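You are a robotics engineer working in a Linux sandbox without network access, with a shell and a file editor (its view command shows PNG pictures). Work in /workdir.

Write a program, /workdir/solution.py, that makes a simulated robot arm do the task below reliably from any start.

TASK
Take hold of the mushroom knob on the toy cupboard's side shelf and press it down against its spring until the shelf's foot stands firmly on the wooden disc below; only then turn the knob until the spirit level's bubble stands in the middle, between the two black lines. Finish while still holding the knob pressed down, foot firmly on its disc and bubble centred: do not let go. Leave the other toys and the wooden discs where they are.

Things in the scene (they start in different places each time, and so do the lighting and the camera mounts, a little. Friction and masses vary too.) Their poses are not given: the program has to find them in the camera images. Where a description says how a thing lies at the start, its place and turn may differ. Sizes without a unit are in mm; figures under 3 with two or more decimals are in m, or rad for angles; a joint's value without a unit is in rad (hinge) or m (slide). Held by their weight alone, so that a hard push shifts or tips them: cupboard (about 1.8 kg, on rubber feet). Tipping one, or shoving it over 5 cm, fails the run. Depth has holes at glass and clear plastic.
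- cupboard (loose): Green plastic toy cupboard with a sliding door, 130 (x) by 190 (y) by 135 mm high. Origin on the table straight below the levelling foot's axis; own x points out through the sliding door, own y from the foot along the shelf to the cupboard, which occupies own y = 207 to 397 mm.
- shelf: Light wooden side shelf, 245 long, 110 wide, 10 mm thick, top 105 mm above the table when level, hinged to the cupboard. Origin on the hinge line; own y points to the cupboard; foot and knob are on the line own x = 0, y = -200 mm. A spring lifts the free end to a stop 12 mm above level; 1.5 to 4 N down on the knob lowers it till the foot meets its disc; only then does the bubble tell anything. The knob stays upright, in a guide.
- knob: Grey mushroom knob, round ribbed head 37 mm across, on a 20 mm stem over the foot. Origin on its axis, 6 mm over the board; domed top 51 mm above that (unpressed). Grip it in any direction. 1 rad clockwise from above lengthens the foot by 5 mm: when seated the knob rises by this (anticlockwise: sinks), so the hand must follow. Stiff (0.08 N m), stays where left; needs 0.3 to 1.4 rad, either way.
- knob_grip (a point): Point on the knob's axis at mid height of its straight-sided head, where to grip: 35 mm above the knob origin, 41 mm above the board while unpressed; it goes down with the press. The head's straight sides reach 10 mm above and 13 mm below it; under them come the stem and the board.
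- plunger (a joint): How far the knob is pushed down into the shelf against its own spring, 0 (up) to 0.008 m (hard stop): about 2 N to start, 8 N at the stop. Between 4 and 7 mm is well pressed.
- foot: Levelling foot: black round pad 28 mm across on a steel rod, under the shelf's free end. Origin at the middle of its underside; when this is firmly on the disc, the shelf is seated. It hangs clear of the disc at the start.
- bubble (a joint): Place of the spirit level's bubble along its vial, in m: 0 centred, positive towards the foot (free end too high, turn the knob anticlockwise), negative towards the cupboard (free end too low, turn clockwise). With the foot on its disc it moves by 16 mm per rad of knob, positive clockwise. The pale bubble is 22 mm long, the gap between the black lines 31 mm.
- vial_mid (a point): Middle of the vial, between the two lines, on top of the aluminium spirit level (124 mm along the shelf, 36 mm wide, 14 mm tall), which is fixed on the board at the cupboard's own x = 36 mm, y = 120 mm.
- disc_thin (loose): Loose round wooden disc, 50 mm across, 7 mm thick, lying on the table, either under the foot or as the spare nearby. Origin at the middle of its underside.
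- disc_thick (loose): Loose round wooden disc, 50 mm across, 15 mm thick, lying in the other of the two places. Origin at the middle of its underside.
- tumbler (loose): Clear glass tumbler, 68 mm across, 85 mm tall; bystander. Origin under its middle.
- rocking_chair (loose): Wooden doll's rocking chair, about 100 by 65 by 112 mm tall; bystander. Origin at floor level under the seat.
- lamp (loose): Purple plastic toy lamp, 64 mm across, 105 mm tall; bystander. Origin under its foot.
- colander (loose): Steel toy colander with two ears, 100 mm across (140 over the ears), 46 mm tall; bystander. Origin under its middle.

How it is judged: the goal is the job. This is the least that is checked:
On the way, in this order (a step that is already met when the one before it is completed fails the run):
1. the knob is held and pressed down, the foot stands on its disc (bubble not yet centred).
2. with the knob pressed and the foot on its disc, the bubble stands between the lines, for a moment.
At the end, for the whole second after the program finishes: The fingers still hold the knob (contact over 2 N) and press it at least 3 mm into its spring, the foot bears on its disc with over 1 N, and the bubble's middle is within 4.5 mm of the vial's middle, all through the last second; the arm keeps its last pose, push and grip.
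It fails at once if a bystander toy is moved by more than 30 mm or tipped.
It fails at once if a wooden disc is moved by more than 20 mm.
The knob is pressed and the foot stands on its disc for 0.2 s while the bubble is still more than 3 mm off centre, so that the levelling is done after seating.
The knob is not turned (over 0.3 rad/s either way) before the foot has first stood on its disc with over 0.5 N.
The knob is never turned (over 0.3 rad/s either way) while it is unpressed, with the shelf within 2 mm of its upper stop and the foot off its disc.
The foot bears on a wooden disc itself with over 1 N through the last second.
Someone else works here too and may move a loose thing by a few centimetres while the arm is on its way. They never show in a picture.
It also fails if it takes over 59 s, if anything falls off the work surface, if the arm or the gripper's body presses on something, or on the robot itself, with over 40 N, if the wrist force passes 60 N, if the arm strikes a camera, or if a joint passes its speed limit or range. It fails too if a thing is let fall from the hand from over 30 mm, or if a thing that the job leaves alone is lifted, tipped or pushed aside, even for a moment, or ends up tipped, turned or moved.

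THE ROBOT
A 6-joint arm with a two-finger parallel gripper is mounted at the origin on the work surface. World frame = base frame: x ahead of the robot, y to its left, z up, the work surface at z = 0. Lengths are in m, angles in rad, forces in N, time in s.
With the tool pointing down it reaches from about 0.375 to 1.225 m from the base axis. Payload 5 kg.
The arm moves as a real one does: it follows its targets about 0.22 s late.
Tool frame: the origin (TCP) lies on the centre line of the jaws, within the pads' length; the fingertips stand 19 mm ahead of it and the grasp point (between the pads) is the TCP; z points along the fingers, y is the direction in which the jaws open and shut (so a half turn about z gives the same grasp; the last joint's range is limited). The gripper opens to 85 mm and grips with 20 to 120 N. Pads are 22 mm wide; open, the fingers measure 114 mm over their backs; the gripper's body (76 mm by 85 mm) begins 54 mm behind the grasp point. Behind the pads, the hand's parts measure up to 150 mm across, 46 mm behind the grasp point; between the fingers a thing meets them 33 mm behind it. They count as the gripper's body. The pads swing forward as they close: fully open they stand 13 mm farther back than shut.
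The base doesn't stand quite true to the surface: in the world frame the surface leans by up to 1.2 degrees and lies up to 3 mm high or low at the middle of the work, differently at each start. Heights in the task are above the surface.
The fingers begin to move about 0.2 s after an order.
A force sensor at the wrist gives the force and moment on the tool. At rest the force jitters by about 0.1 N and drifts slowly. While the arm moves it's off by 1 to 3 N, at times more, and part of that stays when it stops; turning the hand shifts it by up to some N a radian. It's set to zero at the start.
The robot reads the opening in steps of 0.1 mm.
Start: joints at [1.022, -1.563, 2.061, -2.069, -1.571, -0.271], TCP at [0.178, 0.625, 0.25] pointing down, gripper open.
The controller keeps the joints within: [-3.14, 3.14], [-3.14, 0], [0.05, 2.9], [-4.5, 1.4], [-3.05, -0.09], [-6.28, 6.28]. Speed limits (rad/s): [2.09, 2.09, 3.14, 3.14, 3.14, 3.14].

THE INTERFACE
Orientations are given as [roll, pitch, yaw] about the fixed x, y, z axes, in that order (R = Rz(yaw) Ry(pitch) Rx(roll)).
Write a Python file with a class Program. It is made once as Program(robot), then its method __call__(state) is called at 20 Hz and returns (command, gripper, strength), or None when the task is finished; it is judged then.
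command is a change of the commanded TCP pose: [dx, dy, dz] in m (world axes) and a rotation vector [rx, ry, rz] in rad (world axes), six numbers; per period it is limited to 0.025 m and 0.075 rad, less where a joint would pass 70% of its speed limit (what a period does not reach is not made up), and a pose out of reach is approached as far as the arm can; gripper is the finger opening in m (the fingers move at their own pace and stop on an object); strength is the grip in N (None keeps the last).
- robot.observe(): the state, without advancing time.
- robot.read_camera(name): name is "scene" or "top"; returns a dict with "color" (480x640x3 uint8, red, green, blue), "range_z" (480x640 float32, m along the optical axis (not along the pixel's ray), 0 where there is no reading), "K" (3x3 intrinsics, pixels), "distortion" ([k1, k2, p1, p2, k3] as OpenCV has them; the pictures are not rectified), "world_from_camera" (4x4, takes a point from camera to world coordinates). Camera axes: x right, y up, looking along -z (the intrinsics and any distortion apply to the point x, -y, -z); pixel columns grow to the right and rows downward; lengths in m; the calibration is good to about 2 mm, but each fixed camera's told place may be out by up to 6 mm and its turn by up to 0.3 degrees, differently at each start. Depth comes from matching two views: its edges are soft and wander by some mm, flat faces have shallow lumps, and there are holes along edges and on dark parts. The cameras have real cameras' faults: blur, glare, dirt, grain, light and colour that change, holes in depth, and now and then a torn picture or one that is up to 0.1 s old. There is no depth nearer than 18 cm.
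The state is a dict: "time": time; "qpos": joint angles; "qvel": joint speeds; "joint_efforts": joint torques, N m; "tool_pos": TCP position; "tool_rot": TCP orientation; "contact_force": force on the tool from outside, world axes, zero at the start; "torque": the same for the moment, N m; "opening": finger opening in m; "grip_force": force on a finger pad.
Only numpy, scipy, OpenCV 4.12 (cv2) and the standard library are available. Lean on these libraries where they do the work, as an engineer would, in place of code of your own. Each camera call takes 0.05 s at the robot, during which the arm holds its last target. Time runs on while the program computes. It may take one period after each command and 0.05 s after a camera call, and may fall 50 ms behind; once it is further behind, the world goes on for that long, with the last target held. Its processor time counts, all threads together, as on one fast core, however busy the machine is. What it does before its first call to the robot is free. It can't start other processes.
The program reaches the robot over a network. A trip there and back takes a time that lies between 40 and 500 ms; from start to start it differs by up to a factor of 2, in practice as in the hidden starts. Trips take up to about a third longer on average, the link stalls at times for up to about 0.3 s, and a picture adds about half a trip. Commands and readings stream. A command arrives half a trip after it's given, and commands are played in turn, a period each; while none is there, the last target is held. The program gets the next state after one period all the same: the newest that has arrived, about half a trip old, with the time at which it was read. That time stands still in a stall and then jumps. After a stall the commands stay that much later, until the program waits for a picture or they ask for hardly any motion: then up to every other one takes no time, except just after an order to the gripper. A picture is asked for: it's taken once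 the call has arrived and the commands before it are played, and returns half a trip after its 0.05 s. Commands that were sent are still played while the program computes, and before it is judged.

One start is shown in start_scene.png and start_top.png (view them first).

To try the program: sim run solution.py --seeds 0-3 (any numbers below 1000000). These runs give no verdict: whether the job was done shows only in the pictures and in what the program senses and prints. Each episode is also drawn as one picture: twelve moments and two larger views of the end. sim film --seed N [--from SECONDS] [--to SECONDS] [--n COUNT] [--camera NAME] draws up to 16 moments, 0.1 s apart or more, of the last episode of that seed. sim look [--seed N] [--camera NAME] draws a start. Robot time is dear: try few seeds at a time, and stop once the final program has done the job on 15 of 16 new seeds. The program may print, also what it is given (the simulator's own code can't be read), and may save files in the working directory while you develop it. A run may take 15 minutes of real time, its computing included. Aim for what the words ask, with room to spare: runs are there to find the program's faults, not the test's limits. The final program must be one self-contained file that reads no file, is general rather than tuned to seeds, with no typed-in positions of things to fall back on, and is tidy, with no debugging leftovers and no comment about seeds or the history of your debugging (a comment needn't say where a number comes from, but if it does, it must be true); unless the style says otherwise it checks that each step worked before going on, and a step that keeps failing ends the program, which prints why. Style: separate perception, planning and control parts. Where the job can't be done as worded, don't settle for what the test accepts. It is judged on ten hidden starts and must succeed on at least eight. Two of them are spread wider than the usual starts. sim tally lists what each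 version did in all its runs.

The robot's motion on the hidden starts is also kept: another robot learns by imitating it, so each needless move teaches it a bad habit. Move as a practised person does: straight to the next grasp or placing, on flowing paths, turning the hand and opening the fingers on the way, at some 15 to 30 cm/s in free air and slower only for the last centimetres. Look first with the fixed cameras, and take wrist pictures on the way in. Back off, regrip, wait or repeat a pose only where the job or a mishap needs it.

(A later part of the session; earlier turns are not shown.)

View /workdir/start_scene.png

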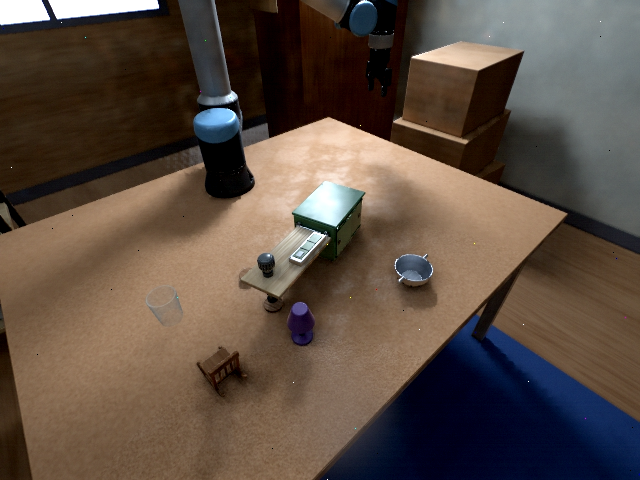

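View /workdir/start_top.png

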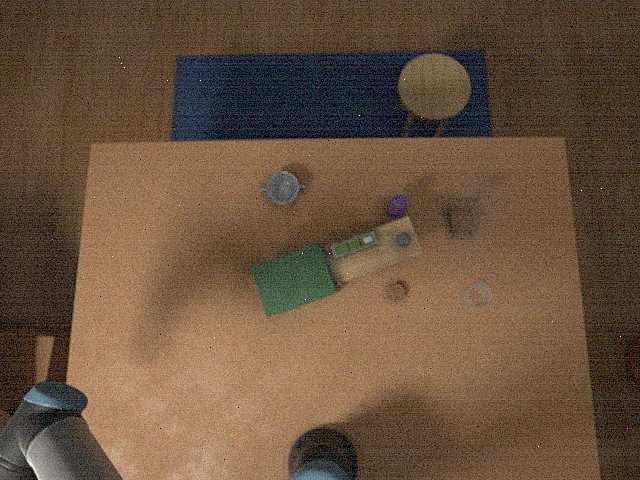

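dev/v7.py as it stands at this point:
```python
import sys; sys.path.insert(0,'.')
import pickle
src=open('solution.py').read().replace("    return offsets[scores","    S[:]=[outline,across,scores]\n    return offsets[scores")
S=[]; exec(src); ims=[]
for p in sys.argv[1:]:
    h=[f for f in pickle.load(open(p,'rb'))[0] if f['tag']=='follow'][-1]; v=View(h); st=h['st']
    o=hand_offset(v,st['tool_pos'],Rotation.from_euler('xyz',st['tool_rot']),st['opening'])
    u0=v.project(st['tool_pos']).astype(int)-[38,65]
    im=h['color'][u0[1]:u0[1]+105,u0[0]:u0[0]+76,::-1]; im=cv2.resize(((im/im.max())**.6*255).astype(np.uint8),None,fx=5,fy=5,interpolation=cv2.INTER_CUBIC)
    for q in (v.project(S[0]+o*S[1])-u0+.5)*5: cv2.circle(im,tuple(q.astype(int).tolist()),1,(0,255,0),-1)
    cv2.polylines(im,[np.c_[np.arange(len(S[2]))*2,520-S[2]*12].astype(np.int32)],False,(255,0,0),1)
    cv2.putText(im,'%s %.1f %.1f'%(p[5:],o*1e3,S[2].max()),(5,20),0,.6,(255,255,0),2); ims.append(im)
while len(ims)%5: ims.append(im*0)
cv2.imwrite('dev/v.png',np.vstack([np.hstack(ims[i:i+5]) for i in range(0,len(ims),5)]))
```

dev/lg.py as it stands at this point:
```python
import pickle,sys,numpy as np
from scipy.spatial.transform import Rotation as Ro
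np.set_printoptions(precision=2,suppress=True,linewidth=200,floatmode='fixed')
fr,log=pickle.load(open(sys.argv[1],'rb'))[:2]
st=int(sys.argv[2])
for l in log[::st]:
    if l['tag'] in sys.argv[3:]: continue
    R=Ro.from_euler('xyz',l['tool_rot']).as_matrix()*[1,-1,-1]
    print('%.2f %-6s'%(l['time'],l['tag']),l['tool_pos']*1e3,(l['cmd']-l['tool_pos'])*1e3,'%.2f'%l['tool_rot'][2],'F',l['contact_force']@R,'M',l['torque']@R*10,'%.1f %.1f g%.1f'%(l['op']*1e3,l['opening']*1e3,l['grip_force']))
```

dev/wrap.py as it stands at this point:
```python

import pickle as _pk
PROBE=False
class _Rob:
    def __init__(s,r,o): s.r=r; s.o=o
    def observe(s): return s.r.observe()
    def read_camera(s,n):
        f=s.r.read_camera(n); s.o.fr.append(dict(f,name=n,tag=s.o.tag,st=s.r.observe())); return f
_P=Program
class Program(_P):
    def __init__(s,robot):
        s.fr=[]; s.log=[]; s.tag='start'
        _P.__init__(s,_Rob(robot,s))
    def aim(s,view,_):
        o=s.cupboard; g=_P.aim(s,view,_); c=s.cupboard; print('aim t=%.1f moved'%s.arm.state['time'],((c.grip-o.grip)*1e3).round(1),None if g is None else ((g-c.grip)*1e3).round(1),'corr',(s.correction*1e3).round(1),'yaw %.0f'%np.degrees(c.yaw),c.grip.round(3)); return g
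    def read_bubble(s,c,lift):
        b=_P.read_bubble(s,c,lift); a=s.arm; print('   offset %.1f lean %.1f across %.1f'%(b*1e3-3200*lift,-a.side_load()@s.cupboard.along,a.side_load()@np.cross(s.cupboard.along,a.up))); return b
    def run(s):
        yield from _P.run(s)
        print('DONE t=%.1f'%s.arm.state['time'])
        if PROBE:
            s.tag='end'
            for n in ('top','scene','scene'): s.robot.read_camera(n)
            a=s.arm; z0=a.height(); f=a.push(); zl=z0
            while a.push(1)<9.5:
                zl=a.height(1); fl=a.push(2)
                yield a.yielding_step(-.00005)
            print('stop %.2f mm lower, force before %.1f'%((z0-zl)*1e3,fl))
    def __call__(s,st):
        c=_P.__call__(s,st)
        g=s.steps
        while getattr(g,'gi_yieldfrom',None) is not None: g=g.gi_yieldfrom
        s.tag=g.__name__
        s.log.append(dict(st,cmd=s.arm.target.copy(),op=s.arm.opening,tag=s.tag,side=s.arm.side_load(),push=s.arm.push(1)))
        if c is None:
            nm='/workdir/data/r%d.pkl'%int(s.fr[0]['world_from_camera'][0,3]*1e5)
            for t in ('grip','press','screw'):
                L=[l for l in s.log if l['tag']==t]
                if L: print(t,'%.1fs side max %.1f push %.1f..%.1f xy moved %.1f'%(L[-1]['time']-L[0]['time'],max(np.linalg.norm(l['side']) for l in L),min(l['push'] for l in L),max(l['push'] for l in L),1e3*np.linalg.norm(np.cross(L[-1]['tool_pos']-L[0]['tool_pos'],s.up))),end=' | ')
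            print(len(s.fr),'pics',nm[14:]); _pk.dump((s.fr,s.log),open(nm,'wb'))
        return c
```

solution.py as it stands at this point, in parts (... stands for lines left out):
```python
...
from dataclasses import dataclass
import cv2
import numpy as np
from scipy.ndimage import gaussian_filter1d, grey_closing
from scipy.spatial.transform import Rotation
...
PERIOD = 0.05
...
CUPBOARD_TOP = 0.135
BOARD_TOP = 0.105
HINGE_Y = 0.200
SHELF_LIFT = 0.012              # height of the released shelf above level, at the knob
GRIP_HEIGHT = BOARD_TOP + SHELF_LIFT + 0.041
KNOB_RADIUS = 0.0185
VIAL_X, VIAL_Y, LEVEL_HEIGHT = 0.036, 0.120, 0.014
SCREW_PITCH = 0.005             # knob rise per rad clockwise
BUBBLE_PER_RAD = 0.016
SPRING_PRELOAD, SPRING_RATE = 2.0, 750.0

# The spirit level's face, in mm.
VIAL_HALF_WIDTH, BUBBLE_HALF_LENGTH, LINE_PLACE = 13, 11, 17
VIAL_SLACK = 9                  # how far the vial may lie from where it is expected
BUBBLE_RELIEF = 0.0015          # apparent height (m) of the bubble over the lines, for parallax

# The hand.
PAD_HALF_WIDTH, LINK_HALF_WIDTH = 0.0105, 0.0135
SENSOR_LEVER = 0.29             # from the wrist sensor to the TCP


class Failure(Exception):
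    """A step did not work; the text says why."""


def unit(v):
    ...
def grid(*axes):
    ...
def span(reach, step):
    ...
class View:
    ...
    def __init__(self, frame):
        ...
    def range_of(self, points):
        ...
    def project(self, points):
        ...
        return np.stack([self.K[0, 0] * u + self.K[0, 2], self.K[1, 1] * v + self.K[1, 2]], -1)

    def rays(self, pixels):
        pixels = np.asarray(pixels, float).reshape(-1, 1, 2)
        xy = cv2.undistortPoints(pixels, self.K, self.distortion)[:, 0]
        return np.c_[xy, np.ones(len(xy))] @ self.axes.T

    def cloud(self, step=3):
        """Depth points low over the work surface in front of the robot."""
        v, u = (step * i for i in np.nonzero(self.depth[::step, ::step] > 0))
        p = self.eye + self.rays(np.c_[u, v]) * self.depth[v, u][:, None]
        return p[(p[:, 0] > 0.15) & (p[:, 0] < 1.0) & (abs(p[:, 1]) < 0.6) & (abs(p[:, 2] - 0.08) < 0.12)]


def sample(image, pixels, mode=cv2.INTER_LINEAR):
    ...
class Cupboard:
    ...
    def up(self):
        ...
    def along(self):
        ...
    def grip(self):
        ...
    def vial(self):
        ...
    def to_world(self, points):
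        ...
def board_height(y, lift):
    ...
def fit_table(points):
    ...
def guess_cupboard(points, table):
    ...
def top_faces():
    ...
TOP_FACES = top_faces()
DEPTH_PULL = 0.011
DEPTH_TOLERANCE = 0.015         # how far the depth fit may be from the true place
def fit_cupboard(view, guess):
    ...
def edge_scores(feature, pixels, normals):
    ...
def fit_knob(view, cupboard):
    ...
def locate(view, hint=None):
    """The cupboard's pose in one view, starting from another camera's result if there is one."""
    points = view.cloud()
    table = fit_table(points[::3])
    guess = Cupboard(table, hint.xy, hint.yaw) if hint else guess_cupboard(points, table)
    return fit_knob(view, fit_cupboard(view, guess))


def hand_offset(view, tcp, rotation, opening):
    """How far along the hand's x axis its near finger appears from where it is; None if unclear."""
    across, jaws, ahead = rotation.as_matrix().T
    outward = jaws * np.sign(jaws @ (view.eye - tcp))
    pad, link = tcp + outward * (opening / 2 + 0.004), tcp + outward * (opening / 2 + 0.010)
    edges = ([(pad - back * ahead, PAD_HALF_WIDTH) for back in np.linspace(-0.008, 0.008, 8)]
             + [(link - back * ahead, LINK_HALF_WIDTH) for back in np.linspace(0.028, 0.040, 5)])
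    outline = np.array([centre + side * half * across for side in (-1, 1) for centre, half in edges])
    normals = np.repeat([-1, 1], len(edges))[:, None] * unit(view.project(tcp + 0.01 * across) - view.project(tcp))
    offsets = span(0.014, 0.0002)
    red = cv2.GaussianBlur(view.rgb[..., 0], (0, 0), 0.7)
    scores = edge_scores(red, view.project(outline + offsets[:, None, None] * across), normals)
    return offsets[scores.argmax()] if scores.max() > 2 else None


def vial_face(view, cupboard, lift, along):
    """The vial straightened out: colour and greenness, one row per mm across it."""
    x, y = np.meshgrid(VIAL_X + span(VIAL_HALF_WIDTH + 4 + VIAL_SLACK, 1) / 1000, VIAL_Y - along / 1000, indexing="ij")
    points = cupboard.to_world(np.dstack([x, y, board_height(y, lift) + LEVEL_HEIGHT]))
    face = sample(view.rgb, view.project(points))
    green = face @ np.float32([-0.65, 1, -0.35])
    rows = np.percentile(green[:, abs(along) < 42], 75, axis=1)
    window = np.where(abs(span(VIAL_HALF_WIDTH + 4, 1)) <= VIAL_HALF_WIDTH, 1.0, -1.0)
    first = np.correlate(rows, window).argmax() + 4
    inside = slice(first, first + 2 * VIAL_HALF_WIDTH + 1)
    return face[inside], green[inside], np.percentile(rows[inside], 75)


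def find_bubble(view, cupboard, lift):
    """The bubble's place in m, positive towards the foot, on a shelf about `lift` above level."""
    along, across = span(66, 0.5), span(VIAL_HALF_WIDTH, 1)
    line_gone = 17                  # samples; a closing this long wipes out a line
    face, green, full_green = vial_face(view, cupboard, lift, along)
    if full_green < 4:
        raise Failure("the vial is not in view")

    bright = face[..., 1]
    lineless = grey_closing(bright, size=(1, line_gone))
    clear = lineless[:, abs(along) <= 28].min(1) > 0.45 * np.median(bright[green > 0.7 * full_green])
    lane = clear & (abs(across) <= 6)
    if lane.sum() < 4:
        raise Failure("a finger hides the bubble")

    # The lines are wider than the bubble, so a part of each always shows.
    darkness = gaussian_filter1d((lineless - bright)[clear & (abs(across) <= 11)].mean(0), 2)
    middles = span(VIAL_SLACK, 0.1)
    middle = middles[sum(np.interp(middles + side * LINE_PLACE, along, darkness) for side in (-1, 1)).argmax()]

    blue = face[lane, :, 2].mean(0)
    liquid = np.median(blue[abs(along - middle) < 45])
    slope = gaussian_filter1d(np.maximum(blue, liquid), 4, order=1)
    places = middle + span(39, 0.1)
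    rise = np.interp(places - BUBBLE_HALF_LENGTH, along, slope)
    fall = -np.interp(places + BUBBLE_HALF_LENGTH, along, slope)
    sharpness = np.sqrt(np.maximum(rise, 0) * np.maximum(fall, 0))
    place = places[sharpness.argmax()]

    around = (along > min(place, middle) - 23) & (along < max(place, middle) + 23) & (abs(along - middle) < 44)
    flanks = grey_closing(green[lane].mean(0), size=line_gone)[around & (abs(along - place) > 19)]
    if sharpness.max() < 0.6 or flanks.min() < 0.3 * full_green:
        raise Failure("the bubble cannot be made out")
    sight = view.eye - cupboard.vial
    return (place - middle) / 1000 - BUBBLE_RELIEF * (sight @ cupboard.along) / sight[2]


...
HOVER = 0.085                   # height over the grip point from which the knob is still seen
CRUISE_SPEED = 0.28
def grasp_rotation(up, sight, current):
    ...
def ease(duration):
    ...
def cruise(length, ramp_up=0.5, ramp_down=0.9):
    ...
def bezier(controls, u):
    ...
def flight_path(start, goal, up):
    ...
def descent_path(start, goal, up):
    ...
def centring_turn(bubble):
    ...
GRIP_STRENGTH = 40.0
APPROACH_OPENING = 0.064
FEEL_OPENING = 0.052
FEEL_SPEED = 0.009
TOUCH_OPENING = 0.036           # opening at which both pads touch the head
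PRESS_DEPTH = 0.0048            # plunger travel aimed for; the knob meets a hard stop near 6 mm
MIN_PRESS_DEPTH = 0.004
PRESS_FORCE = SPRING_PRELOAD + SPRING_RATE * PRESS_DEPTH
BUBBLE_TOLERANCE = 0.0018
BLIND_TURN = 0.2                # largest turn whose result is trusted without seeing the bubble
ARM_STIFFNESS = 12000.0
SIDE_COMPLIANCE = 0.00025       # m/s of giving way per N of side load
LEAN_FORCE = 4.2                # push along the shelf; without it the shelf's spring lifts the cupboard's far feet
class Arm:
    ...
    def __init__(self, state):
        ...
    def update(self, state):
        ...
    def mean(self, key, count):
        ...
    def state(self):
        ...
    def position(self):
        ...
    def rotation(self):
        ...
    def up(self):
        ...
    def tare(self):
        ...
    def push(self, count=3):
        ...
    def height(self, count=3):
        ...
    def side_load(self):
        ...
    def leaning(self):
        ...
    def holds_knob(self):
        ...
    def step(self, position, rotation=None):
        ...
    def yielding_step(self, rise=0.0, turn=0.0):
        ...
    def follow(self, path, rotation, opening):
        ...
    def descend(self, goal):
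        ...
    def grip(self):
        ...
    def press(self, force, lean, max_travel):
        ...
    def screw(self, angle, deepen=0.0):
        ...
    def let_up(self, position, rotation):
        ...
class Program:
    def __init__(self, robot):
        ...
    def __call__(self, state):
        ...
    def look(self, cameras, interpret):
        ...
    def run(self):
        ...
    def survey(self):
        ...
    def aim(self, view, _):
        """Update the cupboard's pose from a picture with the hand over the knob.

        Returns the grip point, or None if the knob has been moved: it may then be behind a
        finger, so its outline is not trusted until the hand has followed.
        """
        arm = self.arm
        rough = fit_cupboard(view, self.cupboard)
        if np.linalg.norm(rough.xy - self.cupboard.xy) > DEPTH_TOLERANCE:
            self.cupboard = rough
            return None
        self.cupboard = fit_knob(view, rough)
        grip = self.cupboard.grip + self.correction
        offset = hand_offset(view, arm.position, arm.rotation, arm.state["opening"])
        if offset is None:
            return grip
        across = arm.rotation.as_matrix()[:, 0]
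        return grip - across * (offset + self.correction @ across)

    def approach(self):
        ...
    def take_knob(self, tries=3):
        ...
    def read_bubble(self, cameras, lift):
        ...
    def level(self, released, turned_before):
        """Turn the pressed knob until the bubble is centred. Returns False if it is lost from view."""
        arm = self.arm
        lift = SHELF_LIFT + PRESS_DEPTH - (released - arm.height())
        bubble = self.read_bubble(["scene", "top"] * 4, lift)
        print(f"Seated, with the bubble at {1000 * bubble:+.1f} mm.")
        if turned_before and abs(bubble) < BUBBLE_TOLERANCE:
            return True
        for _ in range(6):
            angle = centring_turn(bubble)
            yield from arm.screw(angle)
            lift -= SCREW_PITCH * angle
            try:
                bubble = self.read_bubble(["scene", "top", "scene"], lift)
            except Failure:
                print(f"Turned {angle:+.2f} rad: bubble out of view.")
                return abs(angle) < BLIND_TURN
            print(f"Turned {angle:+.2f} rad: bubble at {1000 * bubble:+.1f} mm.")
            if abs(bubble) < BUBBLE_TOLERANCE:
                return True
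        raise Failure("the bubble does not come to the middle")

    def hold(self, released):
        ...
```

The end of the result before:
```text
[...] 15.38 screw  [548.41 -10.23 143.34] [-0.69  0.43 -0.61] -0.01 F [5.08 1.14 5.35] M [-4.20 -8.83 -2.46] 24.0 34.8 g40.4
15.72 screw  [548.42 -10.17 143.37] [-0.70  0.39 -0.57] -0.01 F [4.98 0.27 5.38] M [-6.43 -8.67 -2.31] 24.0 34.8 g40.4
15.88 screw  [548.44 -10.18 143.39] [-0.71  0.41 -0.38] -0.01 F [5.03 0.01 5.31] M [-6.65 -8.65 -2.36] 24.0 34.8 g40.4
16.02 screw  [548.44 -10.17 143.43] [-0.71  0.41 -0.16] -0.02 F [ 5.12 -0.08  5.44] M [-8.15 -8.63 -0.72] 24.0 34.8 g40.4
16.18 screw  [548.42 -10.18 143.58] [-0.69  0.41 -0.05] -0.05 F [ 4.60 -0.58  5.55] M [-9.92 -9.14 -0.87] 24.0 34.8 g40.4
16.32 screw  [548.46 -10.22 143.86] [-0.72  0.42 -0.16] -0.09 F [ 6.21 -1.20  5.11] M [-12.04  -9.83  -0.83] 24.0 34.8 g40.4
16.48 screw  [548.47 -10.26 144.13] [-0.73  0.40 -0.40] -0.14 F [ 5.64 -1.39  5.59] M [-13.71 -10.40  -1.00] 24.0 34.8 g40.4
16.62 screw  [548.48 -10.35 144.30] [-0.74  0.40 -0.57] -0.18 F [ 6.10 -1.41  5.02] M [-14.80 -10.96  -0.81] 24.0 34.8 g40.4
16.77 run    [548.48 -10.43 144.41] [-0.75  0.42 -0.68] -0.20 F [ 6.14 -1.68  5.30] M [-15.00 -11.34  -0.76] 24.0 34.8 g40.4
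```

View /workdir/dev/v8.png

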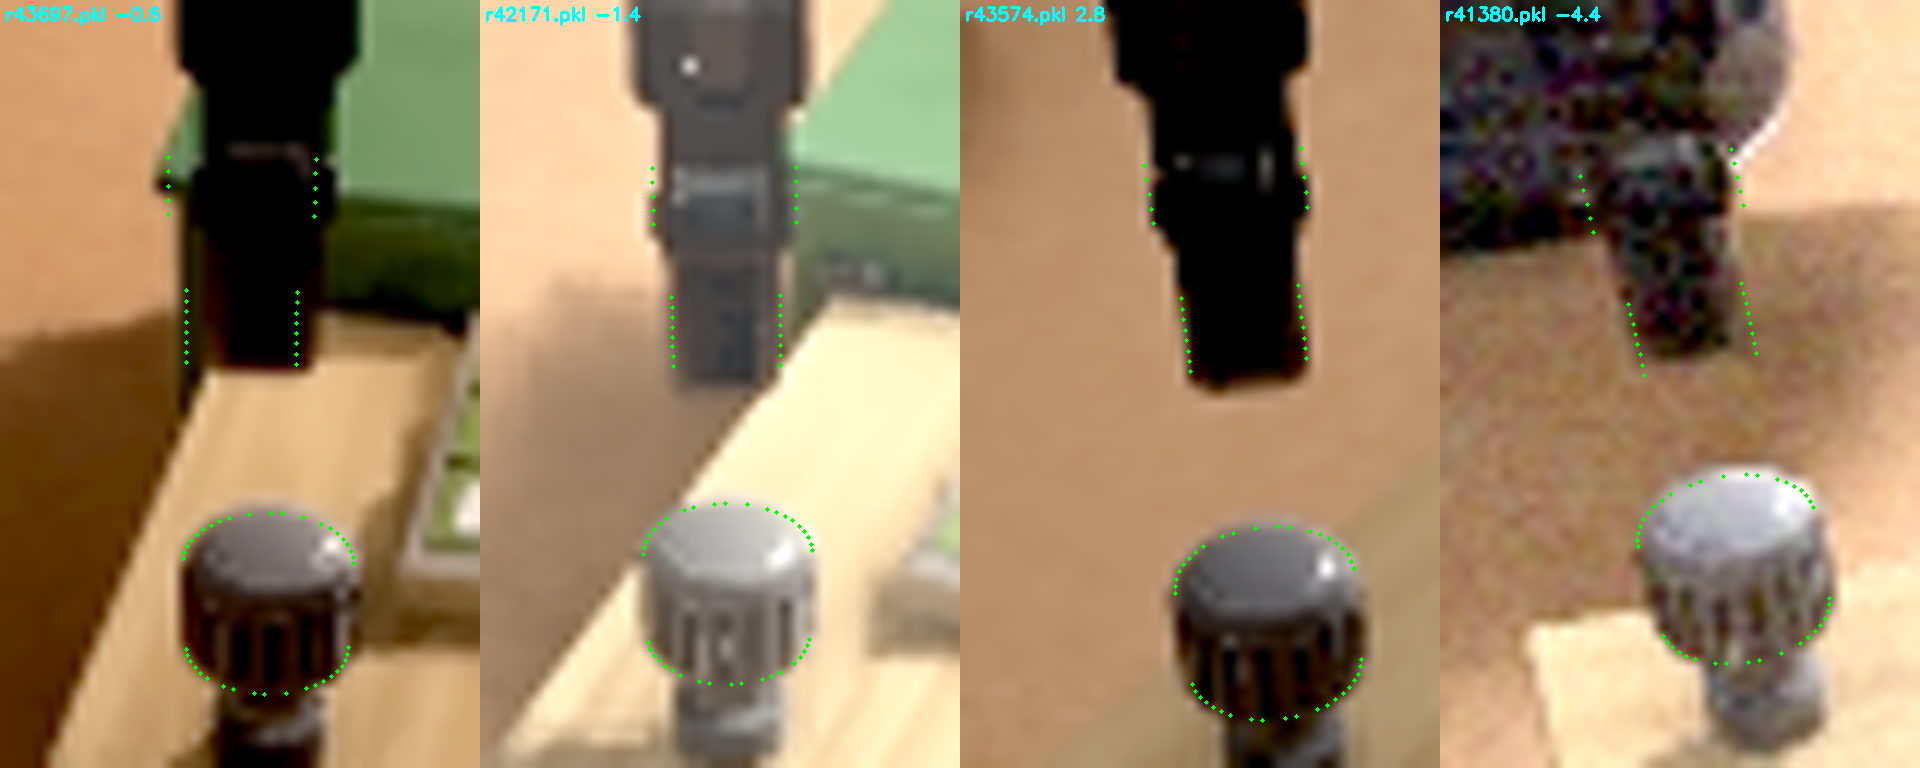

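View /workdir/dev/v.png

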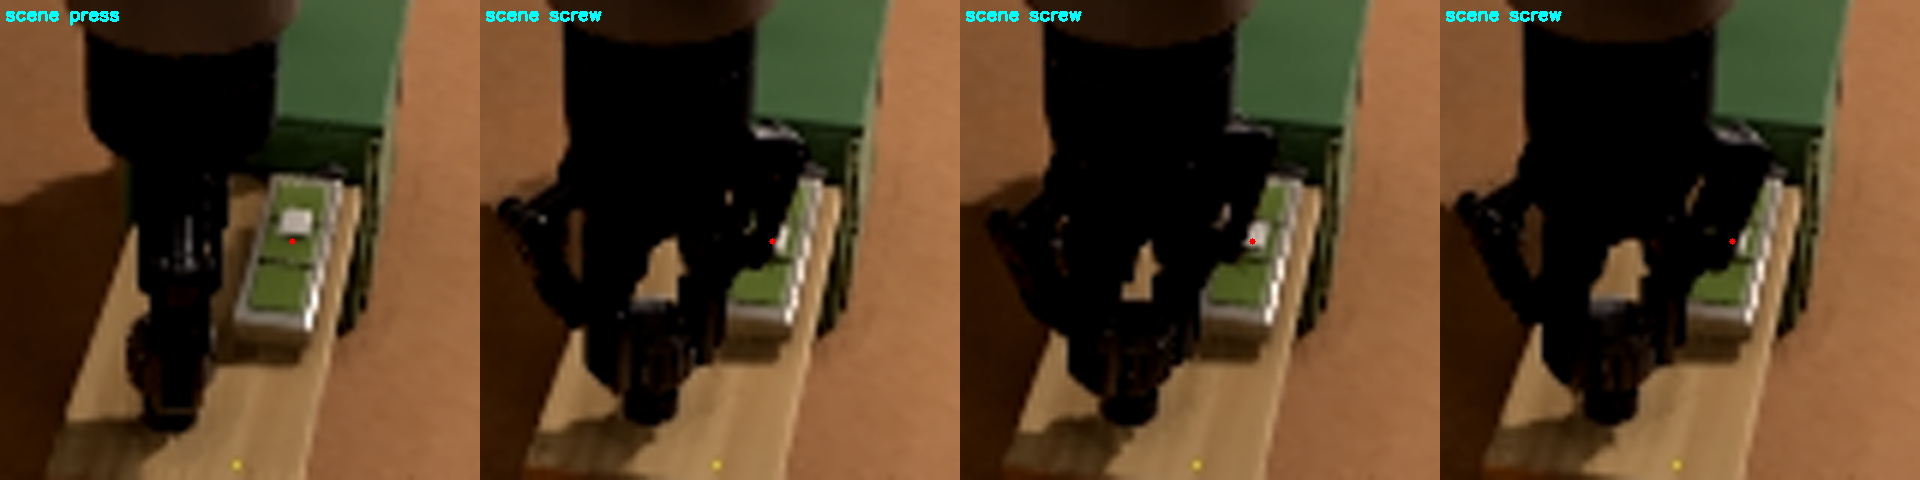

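```bash
cd /workdir; python3 dev/v7.py data/r*.pkl; cp dev/v.png dev/vold.png; cp solution.py dev/sol_old.py; python3 - <<'E'
s=open('solution.py').read()
def rep(a,b):
    global s
    assert s.count(a)==1,a
    s=s.replace(a,b)
def between(a,b,new):
    global s
    i=s.index(a); j=s.index(b,i) if b else len(s); s=s[:i]+new+s[j:]
rep("PAD_HALF_WIDTH, LINK_HALF_WIDTH = 0.0105, 0.0135\n","""# A finger seen edge on, as sections: from and to behind the TCP, outside the pad, half width.
FINGER_SECTIONS = ((-0.006, 0.008, 0.004, 0.0105), (0.028, 0.038, 0.010, 0.0135),
                   (0.045, 0.055, 0.010, 0.0115), (0.064, 0.074, 0.010, 0.016))
""")
between("    pad, link = tcp","    outline = np.array([centre",'''    edges = [(tcp + (opening / 2 + outside) * outward - back * ahead, half)
             for first, last, outside, half in FINGER_SECTIONS for back in np.linspace(first, last, 6)]
''')
rep("    red = cv2.GaussianBlur(view.rgb[..., 0], (0, 0), 0.7)\n    scores = edge_scores(red,","    light = cv2.GaussianBlur(np.maximum(view.rgb[..., 0], view.rgb[..., 1]), (0, 0), 0.7)\n    scores = edge_scores(light,")
rep("scores.max() > 2 else","scores.max() > 1.5 else")
rep('''    """The bubble's place in m, positive towards the foot, on a shelf about `lift` above level."""''','''    """The bubble's place (m, positive towards the foot) and whether a finger covers a part of it.

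    `lift` is roughly how far the shelf stands above level at the knob.
    """''')
rep('''    return (place - middle) / 1000 - BUBBLE_RELIEF * (sight @ cupboard.along) / sight[2]
''','''    parallax = BUBBLE_RELIEF * (sight @ cupboard.along) / sight[2]
    return (place - middle) / 1000 - parallax, lane.sum() < 10
''')
rep('bubble = self.read_bubble(["scene", "top"] * 4, lift)','bubble, _ = self.read_bubble(["scene", "top"] * 4, lift)')
rep('bubble = self.read_bubble(["scene", "top", "scene"], lift)','bubble, covered = self.read_bubble(["scene", "top", "scene"], lift)')
rep('''            if abs(bubble) < BUBBLE_TOLERANCE:
                return True
        raise''','''            if covered:
                bubble /= 2         # such a reading is no surer than the turn, which aimed at zero
            if abs(bubble) < BUBBLE_TOLERANCE:
                return True
        raise''')
rep('''    x, y = np.meshgrid(VIAL_X + span(VIAL_HALF_WIDTH + 4 + VIAL_SLACK, 1) / 1000, VIAL_Y - along / 1000, indexing="ij")
''','''    across = span(VIAL_HALF_WIDTH + 4 + VIAL_SLACK, 1)
    x, y = np.meshgrid(VIAL_X + across / 1000, VIAL_Y - along / 1000, indexing="ij")
''')
rep("def cloud(self, step=3):","def cloud(self, step=3):")
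open('solution.py','w').write(s)
w=open('dev/wrap.py').read().replace("b*1e3-3200","b[0]*1e3-3200"); open('dev/wrap.py','w').write(w)
E
cat > dev/t11.py <<'E'
import pickle,glob
A={};B={}; exec(open('dev/sol_old.py').read(),A); exec(open('solution.py').read(),B)
for p in sorted(glob.glob('data/r*.pkl')):
    h=[f for f in pickle.load(open(p,'rb'))[0] if f['tag']=='follow'][-1]; st=h['st']
    print(p[5:11],[round(1e3*M['hand_offset'](M['View'](h),st['tool_pos'],M['Rotation'].from_euler('xyz',st['tool_rot']),st['opening']),1) for M in (A,B)])
E
python3 dev/t11.py | sed 's/np.float64//g'; python3 dev/v7.py data/r{43697,42171,43574,41380,44541,38831,40788,38515,40601,42683}.pkl
```

View /workdir/dev/v.png

```text
r37769 [(-1.4), (-1.4)]
r38515 [(3.0), (2.4)]
r38687 [(4.4), (4.6)]
r38831 [(-3.6), (-3.2)]
r40540 [(-0.8), (-0.8)]
r40601 [(5.0), (4.8)]
r40788 [(-0.2), (0.0)]
r40916 [(-1.6), (-1.2)]
r41380 [(-4.4), (-4.8)]
r41756 [(-1.0), (-0.8)]
r42171 [(-1.4), (-1.6)]
r42683 [(6.4), (5.8)]
r43574 [(2.8), (2.8)]
r43697 [(-0.6), (3.2)]
r43855 [(4.6), (4.8)]
r43928 [(3.4), (3.2)]
r44102 [(0.6), (0.8)]
r44541 [(0.0), (-0.2)]
```

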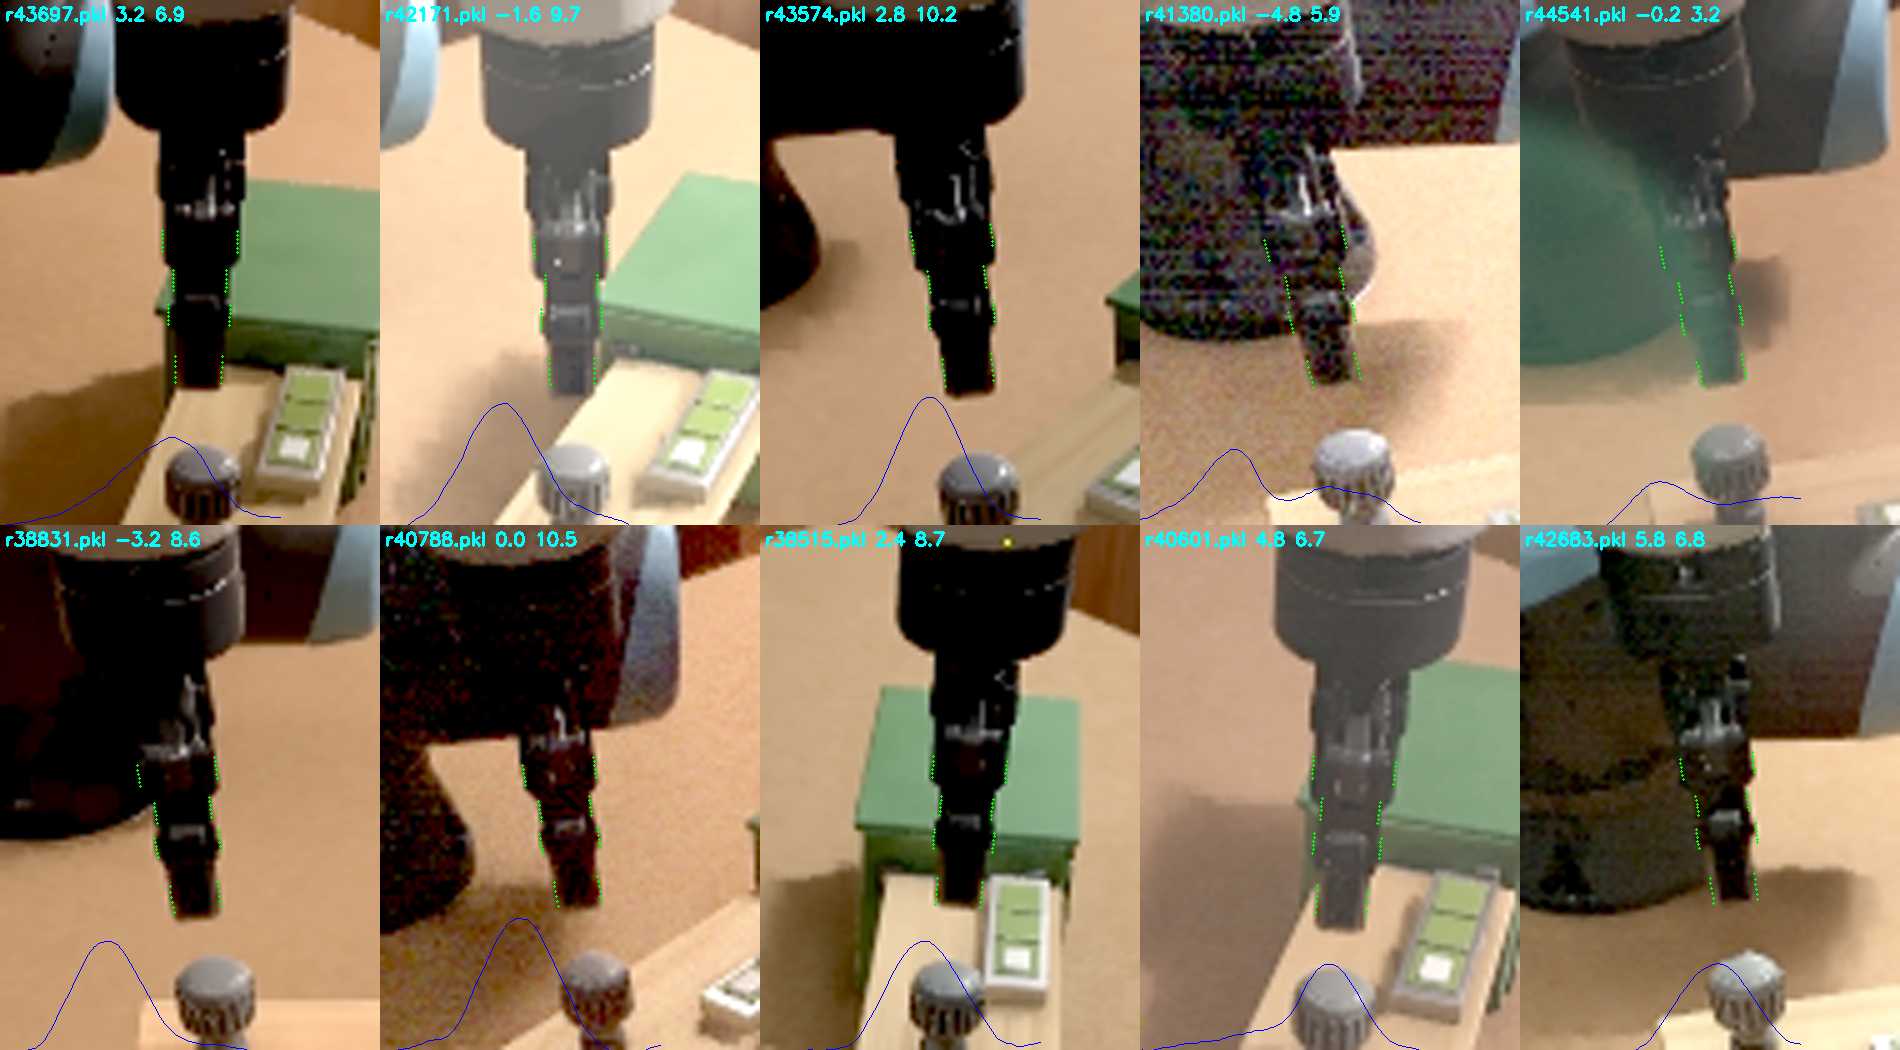

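```bash
cd /workdir; sim run solution.py --seeds 1000-1007
```

```text
seed 1000: ran (15.27 s)
  peaks (forces smoothed over 0.04 s; joint_speed as a share of its limit): {'wrist_N': 6.69, 'joint_speed': 0.28}
  printed:
    Seated, with the bubble at -12.8 mm.
    Turned -0.80 rad: bubble at +1.2 mm.
    Done: holding the knob down with 5.2 N.
seed 1001: ran (13.64 s)
  peaks (forces smoothed over 0.04 s; joint_speed as a share of its limit): {'wrist_N': 7.89, 'joint_speed': 0.26}
  printed:
    Seated, with the bubble at +13.0 mm.
    Turned +0.81 rad: bubble at -0.5 mm.
    Done: holding the knob down with 5.3 N.
seed 1002: ran (15.79 s)
  peaks (forces smoothed over 0.04 s; joint_speed as a share of its limit): {'wrist_N': 6.76, 'joint_speed': 0.3}
  printed:
    Seated, with the bubble at -14.7 mm.
    Turned -0.92 rad: bubble at -0.2 mm.
    Done: holding the knob down with 5.5 N.
seed 1003: ran (15.31 s)
  peaks (forces smoothed over 0.04 s; joint_speed as a share of its limit): {'wrist_N': 6.91, 'joint_speed': 0.29}
  printed:
    Seated, with the bubble at -14.0 mm.
    Turned -0.87 rad: bubble at -0.5 mm.
    Done: holding the knob down with 4.8 N.
seed 1004: ran (16.06 s)
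  peaks (forces smoothed over 0.04 s; joint_speed as a share of its limit): {'wrist_N': 6.63, 'joint_speed': 0.32}
  printed:
    Seated, with the bubble at -14.4 mm.
    Turned -0.90 rad: bubble at +0.1 mm.
    Done: holding the knob down with 4.7 N.
seed 1005: ran (15.22 s)
  peaks (forces smoothed over 0.04 s; joint_speed as a share of its limit): {'wrist_N': 6.87, 'joint_speed': 0.3}
  printed:
    Seated, with the bubble at -13.3 mm.
    Turned -0.83 rad: bubble at +0.2 mm.
    Done: holding the knob down with 5.4 N.
seed 1006: ran (14.35 s)
  peaks (forces smoothed over 0.04 s; joint_speed as a share of its limit): {'wrist_N': 7.22, 'joint_speed': 0.27}
  printed:
    Seated, with the bubble at -10.7 mm.
    Turned -0.67 rad: bubble at +0.3 mm.
    Done: holding the knob down with 5.6 N.
seed 1007: ran (23.84 s)
  peaks (forces smoothed over 0.04 s; joint_speed as a share of its limit): {'wrist_N': 7.11, 'joint_speed': 0.25}
  printed:
    Seated, with the bubble at -8.8 mm.
    Turned -0.55 rad: bubble out of view.
    The hand hides the bubble: taking a new grip.
    Seated, with the bubble at +0.2 mm.
    Done: holding the knob down with 5.5 N.
seed 1000 drawn, picture: /workdir/pics/film_54_1000.png
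seed 1001 drawn, picture: /workdir/pics/film_54_1001.png
seed 1002 drawn, picture: /workdir/pics/film_54_1002.png
seed 1003 drawn, picture: /workdir/pics/film_54_1003.png
seed 1004 drawn, picture: /workdir/pics/film_54_1004.png
seed 1005 drawn, picture: /workdir/pics/film_54_1005.png
seed 1006 drawn, picture: /workdir/pics/film_54_1006.png
seed 1007 drawn, picture: /workdir/pics/film_54_1007.png
8 run
```

```bash
cd /workdir; cat solution.py dev/wrap.py | sed 's/^PROBE=False/PROBE=True/' > dev/w.py; sim run dev/w.py --seeds 1003-1004; python3 dev/lg.py $(ls -t data/r*.pkl | head -1) 3 follow descend | cut -c1-150
```

View /workdir/pics/film_54_1007.png

```text
seed 1003: ran (17.54 s, 0.05 s of it while the program computed)
  peaks (forces smoothed over 0.04 s; joint_speed as a share of its limit): {'wrist_N': 14.76, 'joint_speed': 0.29}
  printed:
    aim t=4.5 moved [-0.3 -0.3 -0. ] [ 3.2 -3.7 -2.5] corr [ 4.7 -1.4 -2.5] yaw 8 [ 0.514 -0.094  0.16 ]
       offset 0.2 lean 3.6 across -0.9
    Seated, with the bubble at -14.0 mm.
       offset -0.2 lean 3.5 across -0.4
    Turned -0.87 rad: bubble at -0.5 mm.
    Done: holding the knob down with 4.8 N.
    DONE t=13.9
    stop 0.80 mm lower, force before 8.3
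    grip 2.1s side max 4.5 push -0.3..1.8 xy moved 3.0 | press 3.1s side max 4.1 push 1.4..5.4 xy moved 0.4 | screw 2.5s side max 4.0 push 3.9..6.7 xy moved 0.3 | 8 pics r42349.pkl
seed 1004: ran (18.92 s, 0.19 s of it while the program computed)
  peaks (forces smoothed over 0.04 s; joint_speed as a share of its limit): {'wrist_N': 15.2, 'joint_speed': 0.32}
  printed:
    aim t=5.0 moved [-0.1 -0.2 -0. ] [-0.2 -4.9 -1.9] corr [-0.5 -6.4 -1.9] yaw 8 [ 0.451 -0.257  0.151]
       offset -1.1 lean 3.5 across -0.7
    Seated, with the bubble at -14.4 mm.
       offset -1.0 lean 3.7 across -0.6
    Turned -0.90 rad: bubble at +0.1 mm.
    Done: holding the knob down with 4.7 N.
    DONE t=14.7
    stop 1.38 mm lower, force before 9.0
    grip 2.3s side max 3.5 push -0.2..1.3 xy moved 1.5 | press 3.2s side max 3.8 push 1.4..5.3 xy moved 0.4 | screw 2.5s side max 4.1 push 3.9..6.2 xy moved 0.3 | 8 pics r39706.pkl
seed 1003 drawn, picture: /workdir/pics/film_56_1003.png
seed 1004 drawn, picture: /workdir/pics/film_56_1004.png
2 run
5.81 grip   [517.66 -97.62 157.94] [ 0.05 -0.01 -0.77] 1.01 F [ 0.18 -0.01 -0.20] M [-0.28  0.07  0.04] 51.5 62.1 g0.0
5.95 grip   [517.68 -97.64 157.36] [ 0.02  0.01 -0.19] 1.01 F [-0.06  0.03  0.32] M [-0.24  0.14 -0.06] 50.2 57.0 g0.0
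6.11 grip   [517.68 -97.62 157.19] [ 0.02 -0.01 -0.03] 1.01 F [ 0.02 -0.38  0.46] M [-0.24  0.11 -0.15] 48.9 52.2 g0.0
6.26 grip   [517.70 -97.65 157.18] [ 0.00  0.02 -0.01] 1.01 F [-0.13 -0.25  0.20] M [-0.17  0.02 -0.20] 47.5 51.0 g0.0
6.41 grip   [517.69 -97.62 157.14] [ 0.01 -0.01  0.03] 1.01 F [-0.28 -0.20  0.24] M [-0.14  0.15  0.09] 46.2 49.6 g0.0
6.56 grip   [517.70 -97.66 157.16] [0.00 0.03 0.00] 1.01 F [-0.13 -0.21  0.22] M [-0.19  0.05 -0.19] 44.8 48.3 g0.0
6.71 grip   [517.69 -97.66 157.14] [0.01 0.03 0.02] 1.01 F [-0.20 -0.14  0.22] M [-0.27  0.15 -0.01] 43.5 46.9 g0.0
6.86 grip   [517.69 -97.65 157.16] [ 0.02  0.02 -0.00] 1.01 F [-0.13 -0.27  0.31] M [-0.21 -0.09  0.07] 42.1 45.6 g0.0
7.01 grip   [517.67 -97.64 157.14] [0.03 0.01 0.02] 1.01 F [-0.10 -0.30  0.20] M [-0.06  0.04 -0.12] 40.8 44.2 g0.0
7.16 grip   [517.68 -97.65 157.15] [0.02 0.02 0.01] 1.01 F [-0.12 -0.17  0.21] M [-0.15 -0.04 -0.02] 39.4 42.8 g0.0
7.31 grip   [517.80 -97.74 157.26] [ 1.66 -1.00 -0.10] 1.01 F [-0.30 -2.07  0.81] M [-5.81  1.13 -0.09] 38.6 41.5 g1.0
7.46 grip   [518.01 -97.89 157.46] [ 2.17 -1.32 -0.31] 1.01 F [-1.00 -4.45  2.02] M [-11.87   2.35  -0.36] 36.9 40.1 g2.1
7.61 grip   [518.76 -98.39 157.52] [ 1.44 -0.83 -0.37] 1.01 F [-1.07 -3.06  1.32] M [-7.00  1.86 -0.14] 24.0 39.0 g1.2
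7.76 grip   [519.61 -98.86 157.20] [ 0.59 -0.35 -0.05] 1.01 F [ 0.28 -0.31  0.23] M [-0.24  0.14 -0.08] 24.0 38.0 g0.0
7.91 grip   [520.18 -99.24 157.28] [ 0.02  0.03 -0.13] 1.01 F [ 0.03 -1.92  1.82] M [-5.30  1.49 -0.17] 24.0 35.6 g11.6
8.06 press  [520.32 -99.33 157.32] [-0.11  0.13 -1.37] 1.01 F [-0.44 -0.63  1.71] M [-1.80  1.23 -0.10] 24.0 34.9 g39.6
8.21 press  [520.31 -99.33 157.30] [-0.12  0.20 -4.15] 1.01 F [-0.57 -0.47  1.68] M [-1.18  1.20  0.03] 24.0 34.9 g39.7
8.36 press  [520.33 -99.31 156.80] [-0.15  0.29 -5.07] 1.01 F [-0.42 -0.34  2.10] M [-0.78  1.12  0.07] 24.0 34.9 g39.7
8.51 press  [520.36 -99.31 155.06] [-0.20  0.43 -4.22] 1.01 F [-0.08 -0.22  2.19] M [-0.61  1.02 -0.22] 24.0 34.9 g39.7
8.66 press  [520.34 -99.20 153.01] [-0.20  0.46 -3.73] 1.01 F [-0.46 -0.53  2.34] M [-1.35  1.62 -0.08] 24.0 34.9 g39.7
8.81 press  [520.36 -99.14 151.81] [-0.23  0.52 -4.00] 1.01 F [-0.75 -1.09  2.51] M [-2.25  2.70 -0.10] 24.0 34.9 g39.7
8.96 press  [520.36 -99.04 150.57] [-0.25  0.52 -3.94] 1.01 F [-1.33 -1.12  2.58] M [-3.25  4.48 -0.13] 24.0 34.9 g39.8
9.11 press  [520.36 -98.98 149.10] [-0.25  0.53 -3.68] 1.01 F [-1.94 -1.72  2.69] M [-4.50  6.01  0.07] 24.0 34.9 g39.8
9.26 press  [520.37 -98.93 147.81] [-0.28  0.52 -3.71] 1.01 F [-2.75 -2.19  2.52] M [-5.33  7.45 -0.05] 24.0 34.9 g39.8
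9.41 press  [520.38 -98.87 146.61] [-0.30  0.49 -3.55] 1.01 F [-2.76 -2.15  3.12] M [-6.24  8.33 -0.10] 24.0 34.9 g39.8
9.56 press  [520.38 -98.85 145.39] [-0.31  0.49 -3.23] 1.01 F [-3.10 -2.23  2.91] M [-6.42  9.19 -0.02] 24.0 34.9 g39.8
9.71 press  [520.40 -98.78 144.18] [-0.33  0.43 -3.24] 1.01 F [-3.76 -2.88  3.12] M [-6.75  9.52 -0.17] 24.0 34.9 g39.8
9.86 press  [520.39 -98.79 143.23] [-0.33  0.45 -3.42] 1.01 F [-3.50 -2.67  3.26] M [-6.59  9.76 -0.05] 24.0 34.9 g39.8
10.01 press  [520.38 -98.81 142.13] [-0.33  0.48 -3.10] 1.01 F [-3.48 -2.61  3.26] M [-6.72  9.77 -0.02] 24.0 34.9 g39.8
10.16 press  [520.37 -98.78 140.98] [-0.32  0.46 -2.82] 1.01 F [-3.45 -2.43  3.36] M [-6.70  9.82  0.10] 24.0 34.9 g39.8
10.31 press  [520.39 -98.76 140.04] [-0.34  0.45 -2.67] 1.01 F [-3.63 -2.87  3.29] M [-6.76  9.89  0.05] 24.0 34.9 g39.8
10.46 press  [520.37 -98.74 139.17] [-0.33  0.44 -2.83] 1.01 F [-3.71 -2.24  3.58] M [-6.49 10.17 -0.05] 24.0 34.9 g39.8
10.61 press  [520.36 -98.75 138.35] [-0.34  0.45 -2.69] 1.01 F [-3.43 -2.21  3.71] M [-6.10  9.82 -0.10] 24.0 34.9 g39.8
10.76 press  [520.36 -98.75 137.43] [-0.35  0.47 -2.19] 1.01 F [-3.34 -2.05  4.43] M [-5.44  9.97 -0.07] 24.0 34.9 g39.9
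10.91 press  [520.40 -98.75 136.64] [-0.41  0.47 -1.30] 1.01 F [-3.67 -1.96  5.21] M [-4.93  9.87 -0.09] 24.0 34.9 g39.9
11.06 press  [520.40 -98.74 136.07] [-0.45  0.48 -0.73] 1.01 F [-3.56 -1.78  5.58] M [-4.48  9.91  0.06] 24.0 34.9 g40.0
11.47 screw  [520.37 -98.74 135.84] [-0.44  0.49 -0.45] 1.01 F [-3.43 -1.83  5.82] M [-5.06  9.99 -0.05] 24.0 34.9 g40.0
11.62 screw  [520.37 -98.73 135.83] [-0.47  0.49 -0.26] 1.01 F [-3.53 -1.83  5.88] M [-5.12 10.14 -0.01] 24.0 34.9 g40.0
11.78 screw  [520.35 -98.73 135.87] [-0.47  0.50 -0.01] 1.00 F [-3.67 -2.23  5.72] M [-5.22 10.23  0.87] 24.0 34.9 g40.1
11.93 screw  [520.33 -98.74 135.98] [-0.48  0.51  0.25] 0.98 F [-3.04 -2.11  5.53] M [-5.71 10.05  0.87] 24.0 34.9 g40.1
12.07 screw  [520.31 -98.73 136.19] [-0.48  0.50  0.49] 0.94 F [-2.77 -2.74  5.46] M [-6.56  9.79  1.00] 24.0 34.9 g40.1
12.22 screw  [520.31 -98.75 136.53] [-0.50  0.51  0.65] 0.87 F [-3.87 -2.33  4.94] M [-6.90  9.51  0.88] 24.0 34.9 g40.1
12.38 screw  [520.28 -98.74 136.90] [-0.48  0.51  0.79] 0.80 F [-2.98 -3.13  5.29] M [-7.85  8.95  0.81] 24.0 34.9 g40.1
12.53 screw  [520.27 -98.74 137.37] [-0.49  0.50  0.82] 0.70 F [-2.72 -3.65  5.54] M [-8.28  8.09  0.95] 24.0 34.9 g40.1
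12.68 screw  [520.23 -98.73 137.86] [-0.47  0.50  0.80] 0.61 F [-2.70 -3.38  6.41] M [-8.81  7.04  0.90] 24.0 34.9 g40.1
12.82 screw  [520.21 -98.72 138.35] [-0.47  0.50  0.71] 0.50 F [-2.52 -3.92  6.09] M [-9.23  5.97  0.74] 24.0 34.9 g40.1
12.97 screw  [520.18 -98.71 138.84] [-0.47  0.50  0.54] 0.41 F [-2.50 -3.97  5.84] M [-9.35  4.96  0.97] 24.0 34.9 g40.1
13.12 screw  [520.17 -98.68 139.29] [-0.48  0.49  0.31] 0.32 F [-1.99 -3.99  5.21] M [-9.33  3.86  0.85] 24.0 34.9 g40.1
13.28 screw  [520.14 -98.66 139.65] [-0.47  0.48  0.05] 0.24 F [-0.76 -3.44  5.18] M [-9.54  3.05  0.78] 24.0 34.9 g40.1
13.43 screw  [520.13 -98.67 139.94] [-0.49  0.52 -0.23] 0.19 F [-1.23 -4.06  4.99] M [-9.55  2.29  0.81] 24.0 34.9 g40.1
13.57 screw  [520.10 -98.62 140.11] [-0.48  0.50 -0.41] 0.15 F [-0.89 -3.86  4.89] M [-9.78  1.77  0.83] 24.0 34.9 g40.1
14.75 run    [520.06 -98.59 140.24] [-0.46  0.48 -0.63] 0.13 F [-0.53 -3.91  5.40] M [-10.56   1.04   0.85] 24.0 34.9 g40.1
14.90 run    [520.04 -98.57 140.22] [-0.44  0.47 -0.76] 0.13 F [-0.53 -4.16  5.39] M [-10.38   1.08   0.66] 24.0 34.9 g40.1
15.05 run    [520.07 -98.59 140.21] [-0.48  0.51 -0.90] 0.13 F [-0.46 -3.92  5.67] M [-10.67   1.01   0.70] 24.0 34.9 g40.1
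15.20 run    [520.05 -98.56 140.08] [-0.47  0.50 -0.93] 0.13 F [-0.47 -4.12  5.44] M [-10.61   0.81   0.99] 24.0 34.9 g40.1
15.35 run    [520.07 -98.55 139.96] [-0.50  0.50 -0.95] 0.13 F [-0.29 -4.06  5.59] M [-10.66   0.95   0.81] 24.0 34.9 g40.1
15.50 run    [520.07 -98.56 139.84] [-0.51  0.52 -0.98] 0.13 F [-0.17 -4.03  5.44] M [-10.55   0.74   0.75] 24.0 34.9 g40.1
15.65 run    [520.05 -98.54 139.68] [-0.50  0.52 -0.97] 0.13 F [-0.29 -3.98  5.62] M [-10.69   0.90   0.80] 24.0 34.9 g40.1
15.80 run    [520.06 -98.55 139.54] [-0.51  0.53 -0.99] 0.13 F [-0.30 -3.95  6.00] M [-10.80   0.71   0.66] 24.0 34.9 g40.1
15.95 run    [520.08 -98.54 139.41] [-0.54  0.54 -1.00] 0.13 F [-0.42 -3.70  7.28] M [-9.44  1.40  0.86] 24.0 34.9 g40.2
16.10 run    [520.16 -98.55 139.40] [-0.65  0.58 -1.09] 0.13 F [-1.03 -2.97  9.94] M [-7.33  2.89  0.83] 24.0 34.9 g40.4
```

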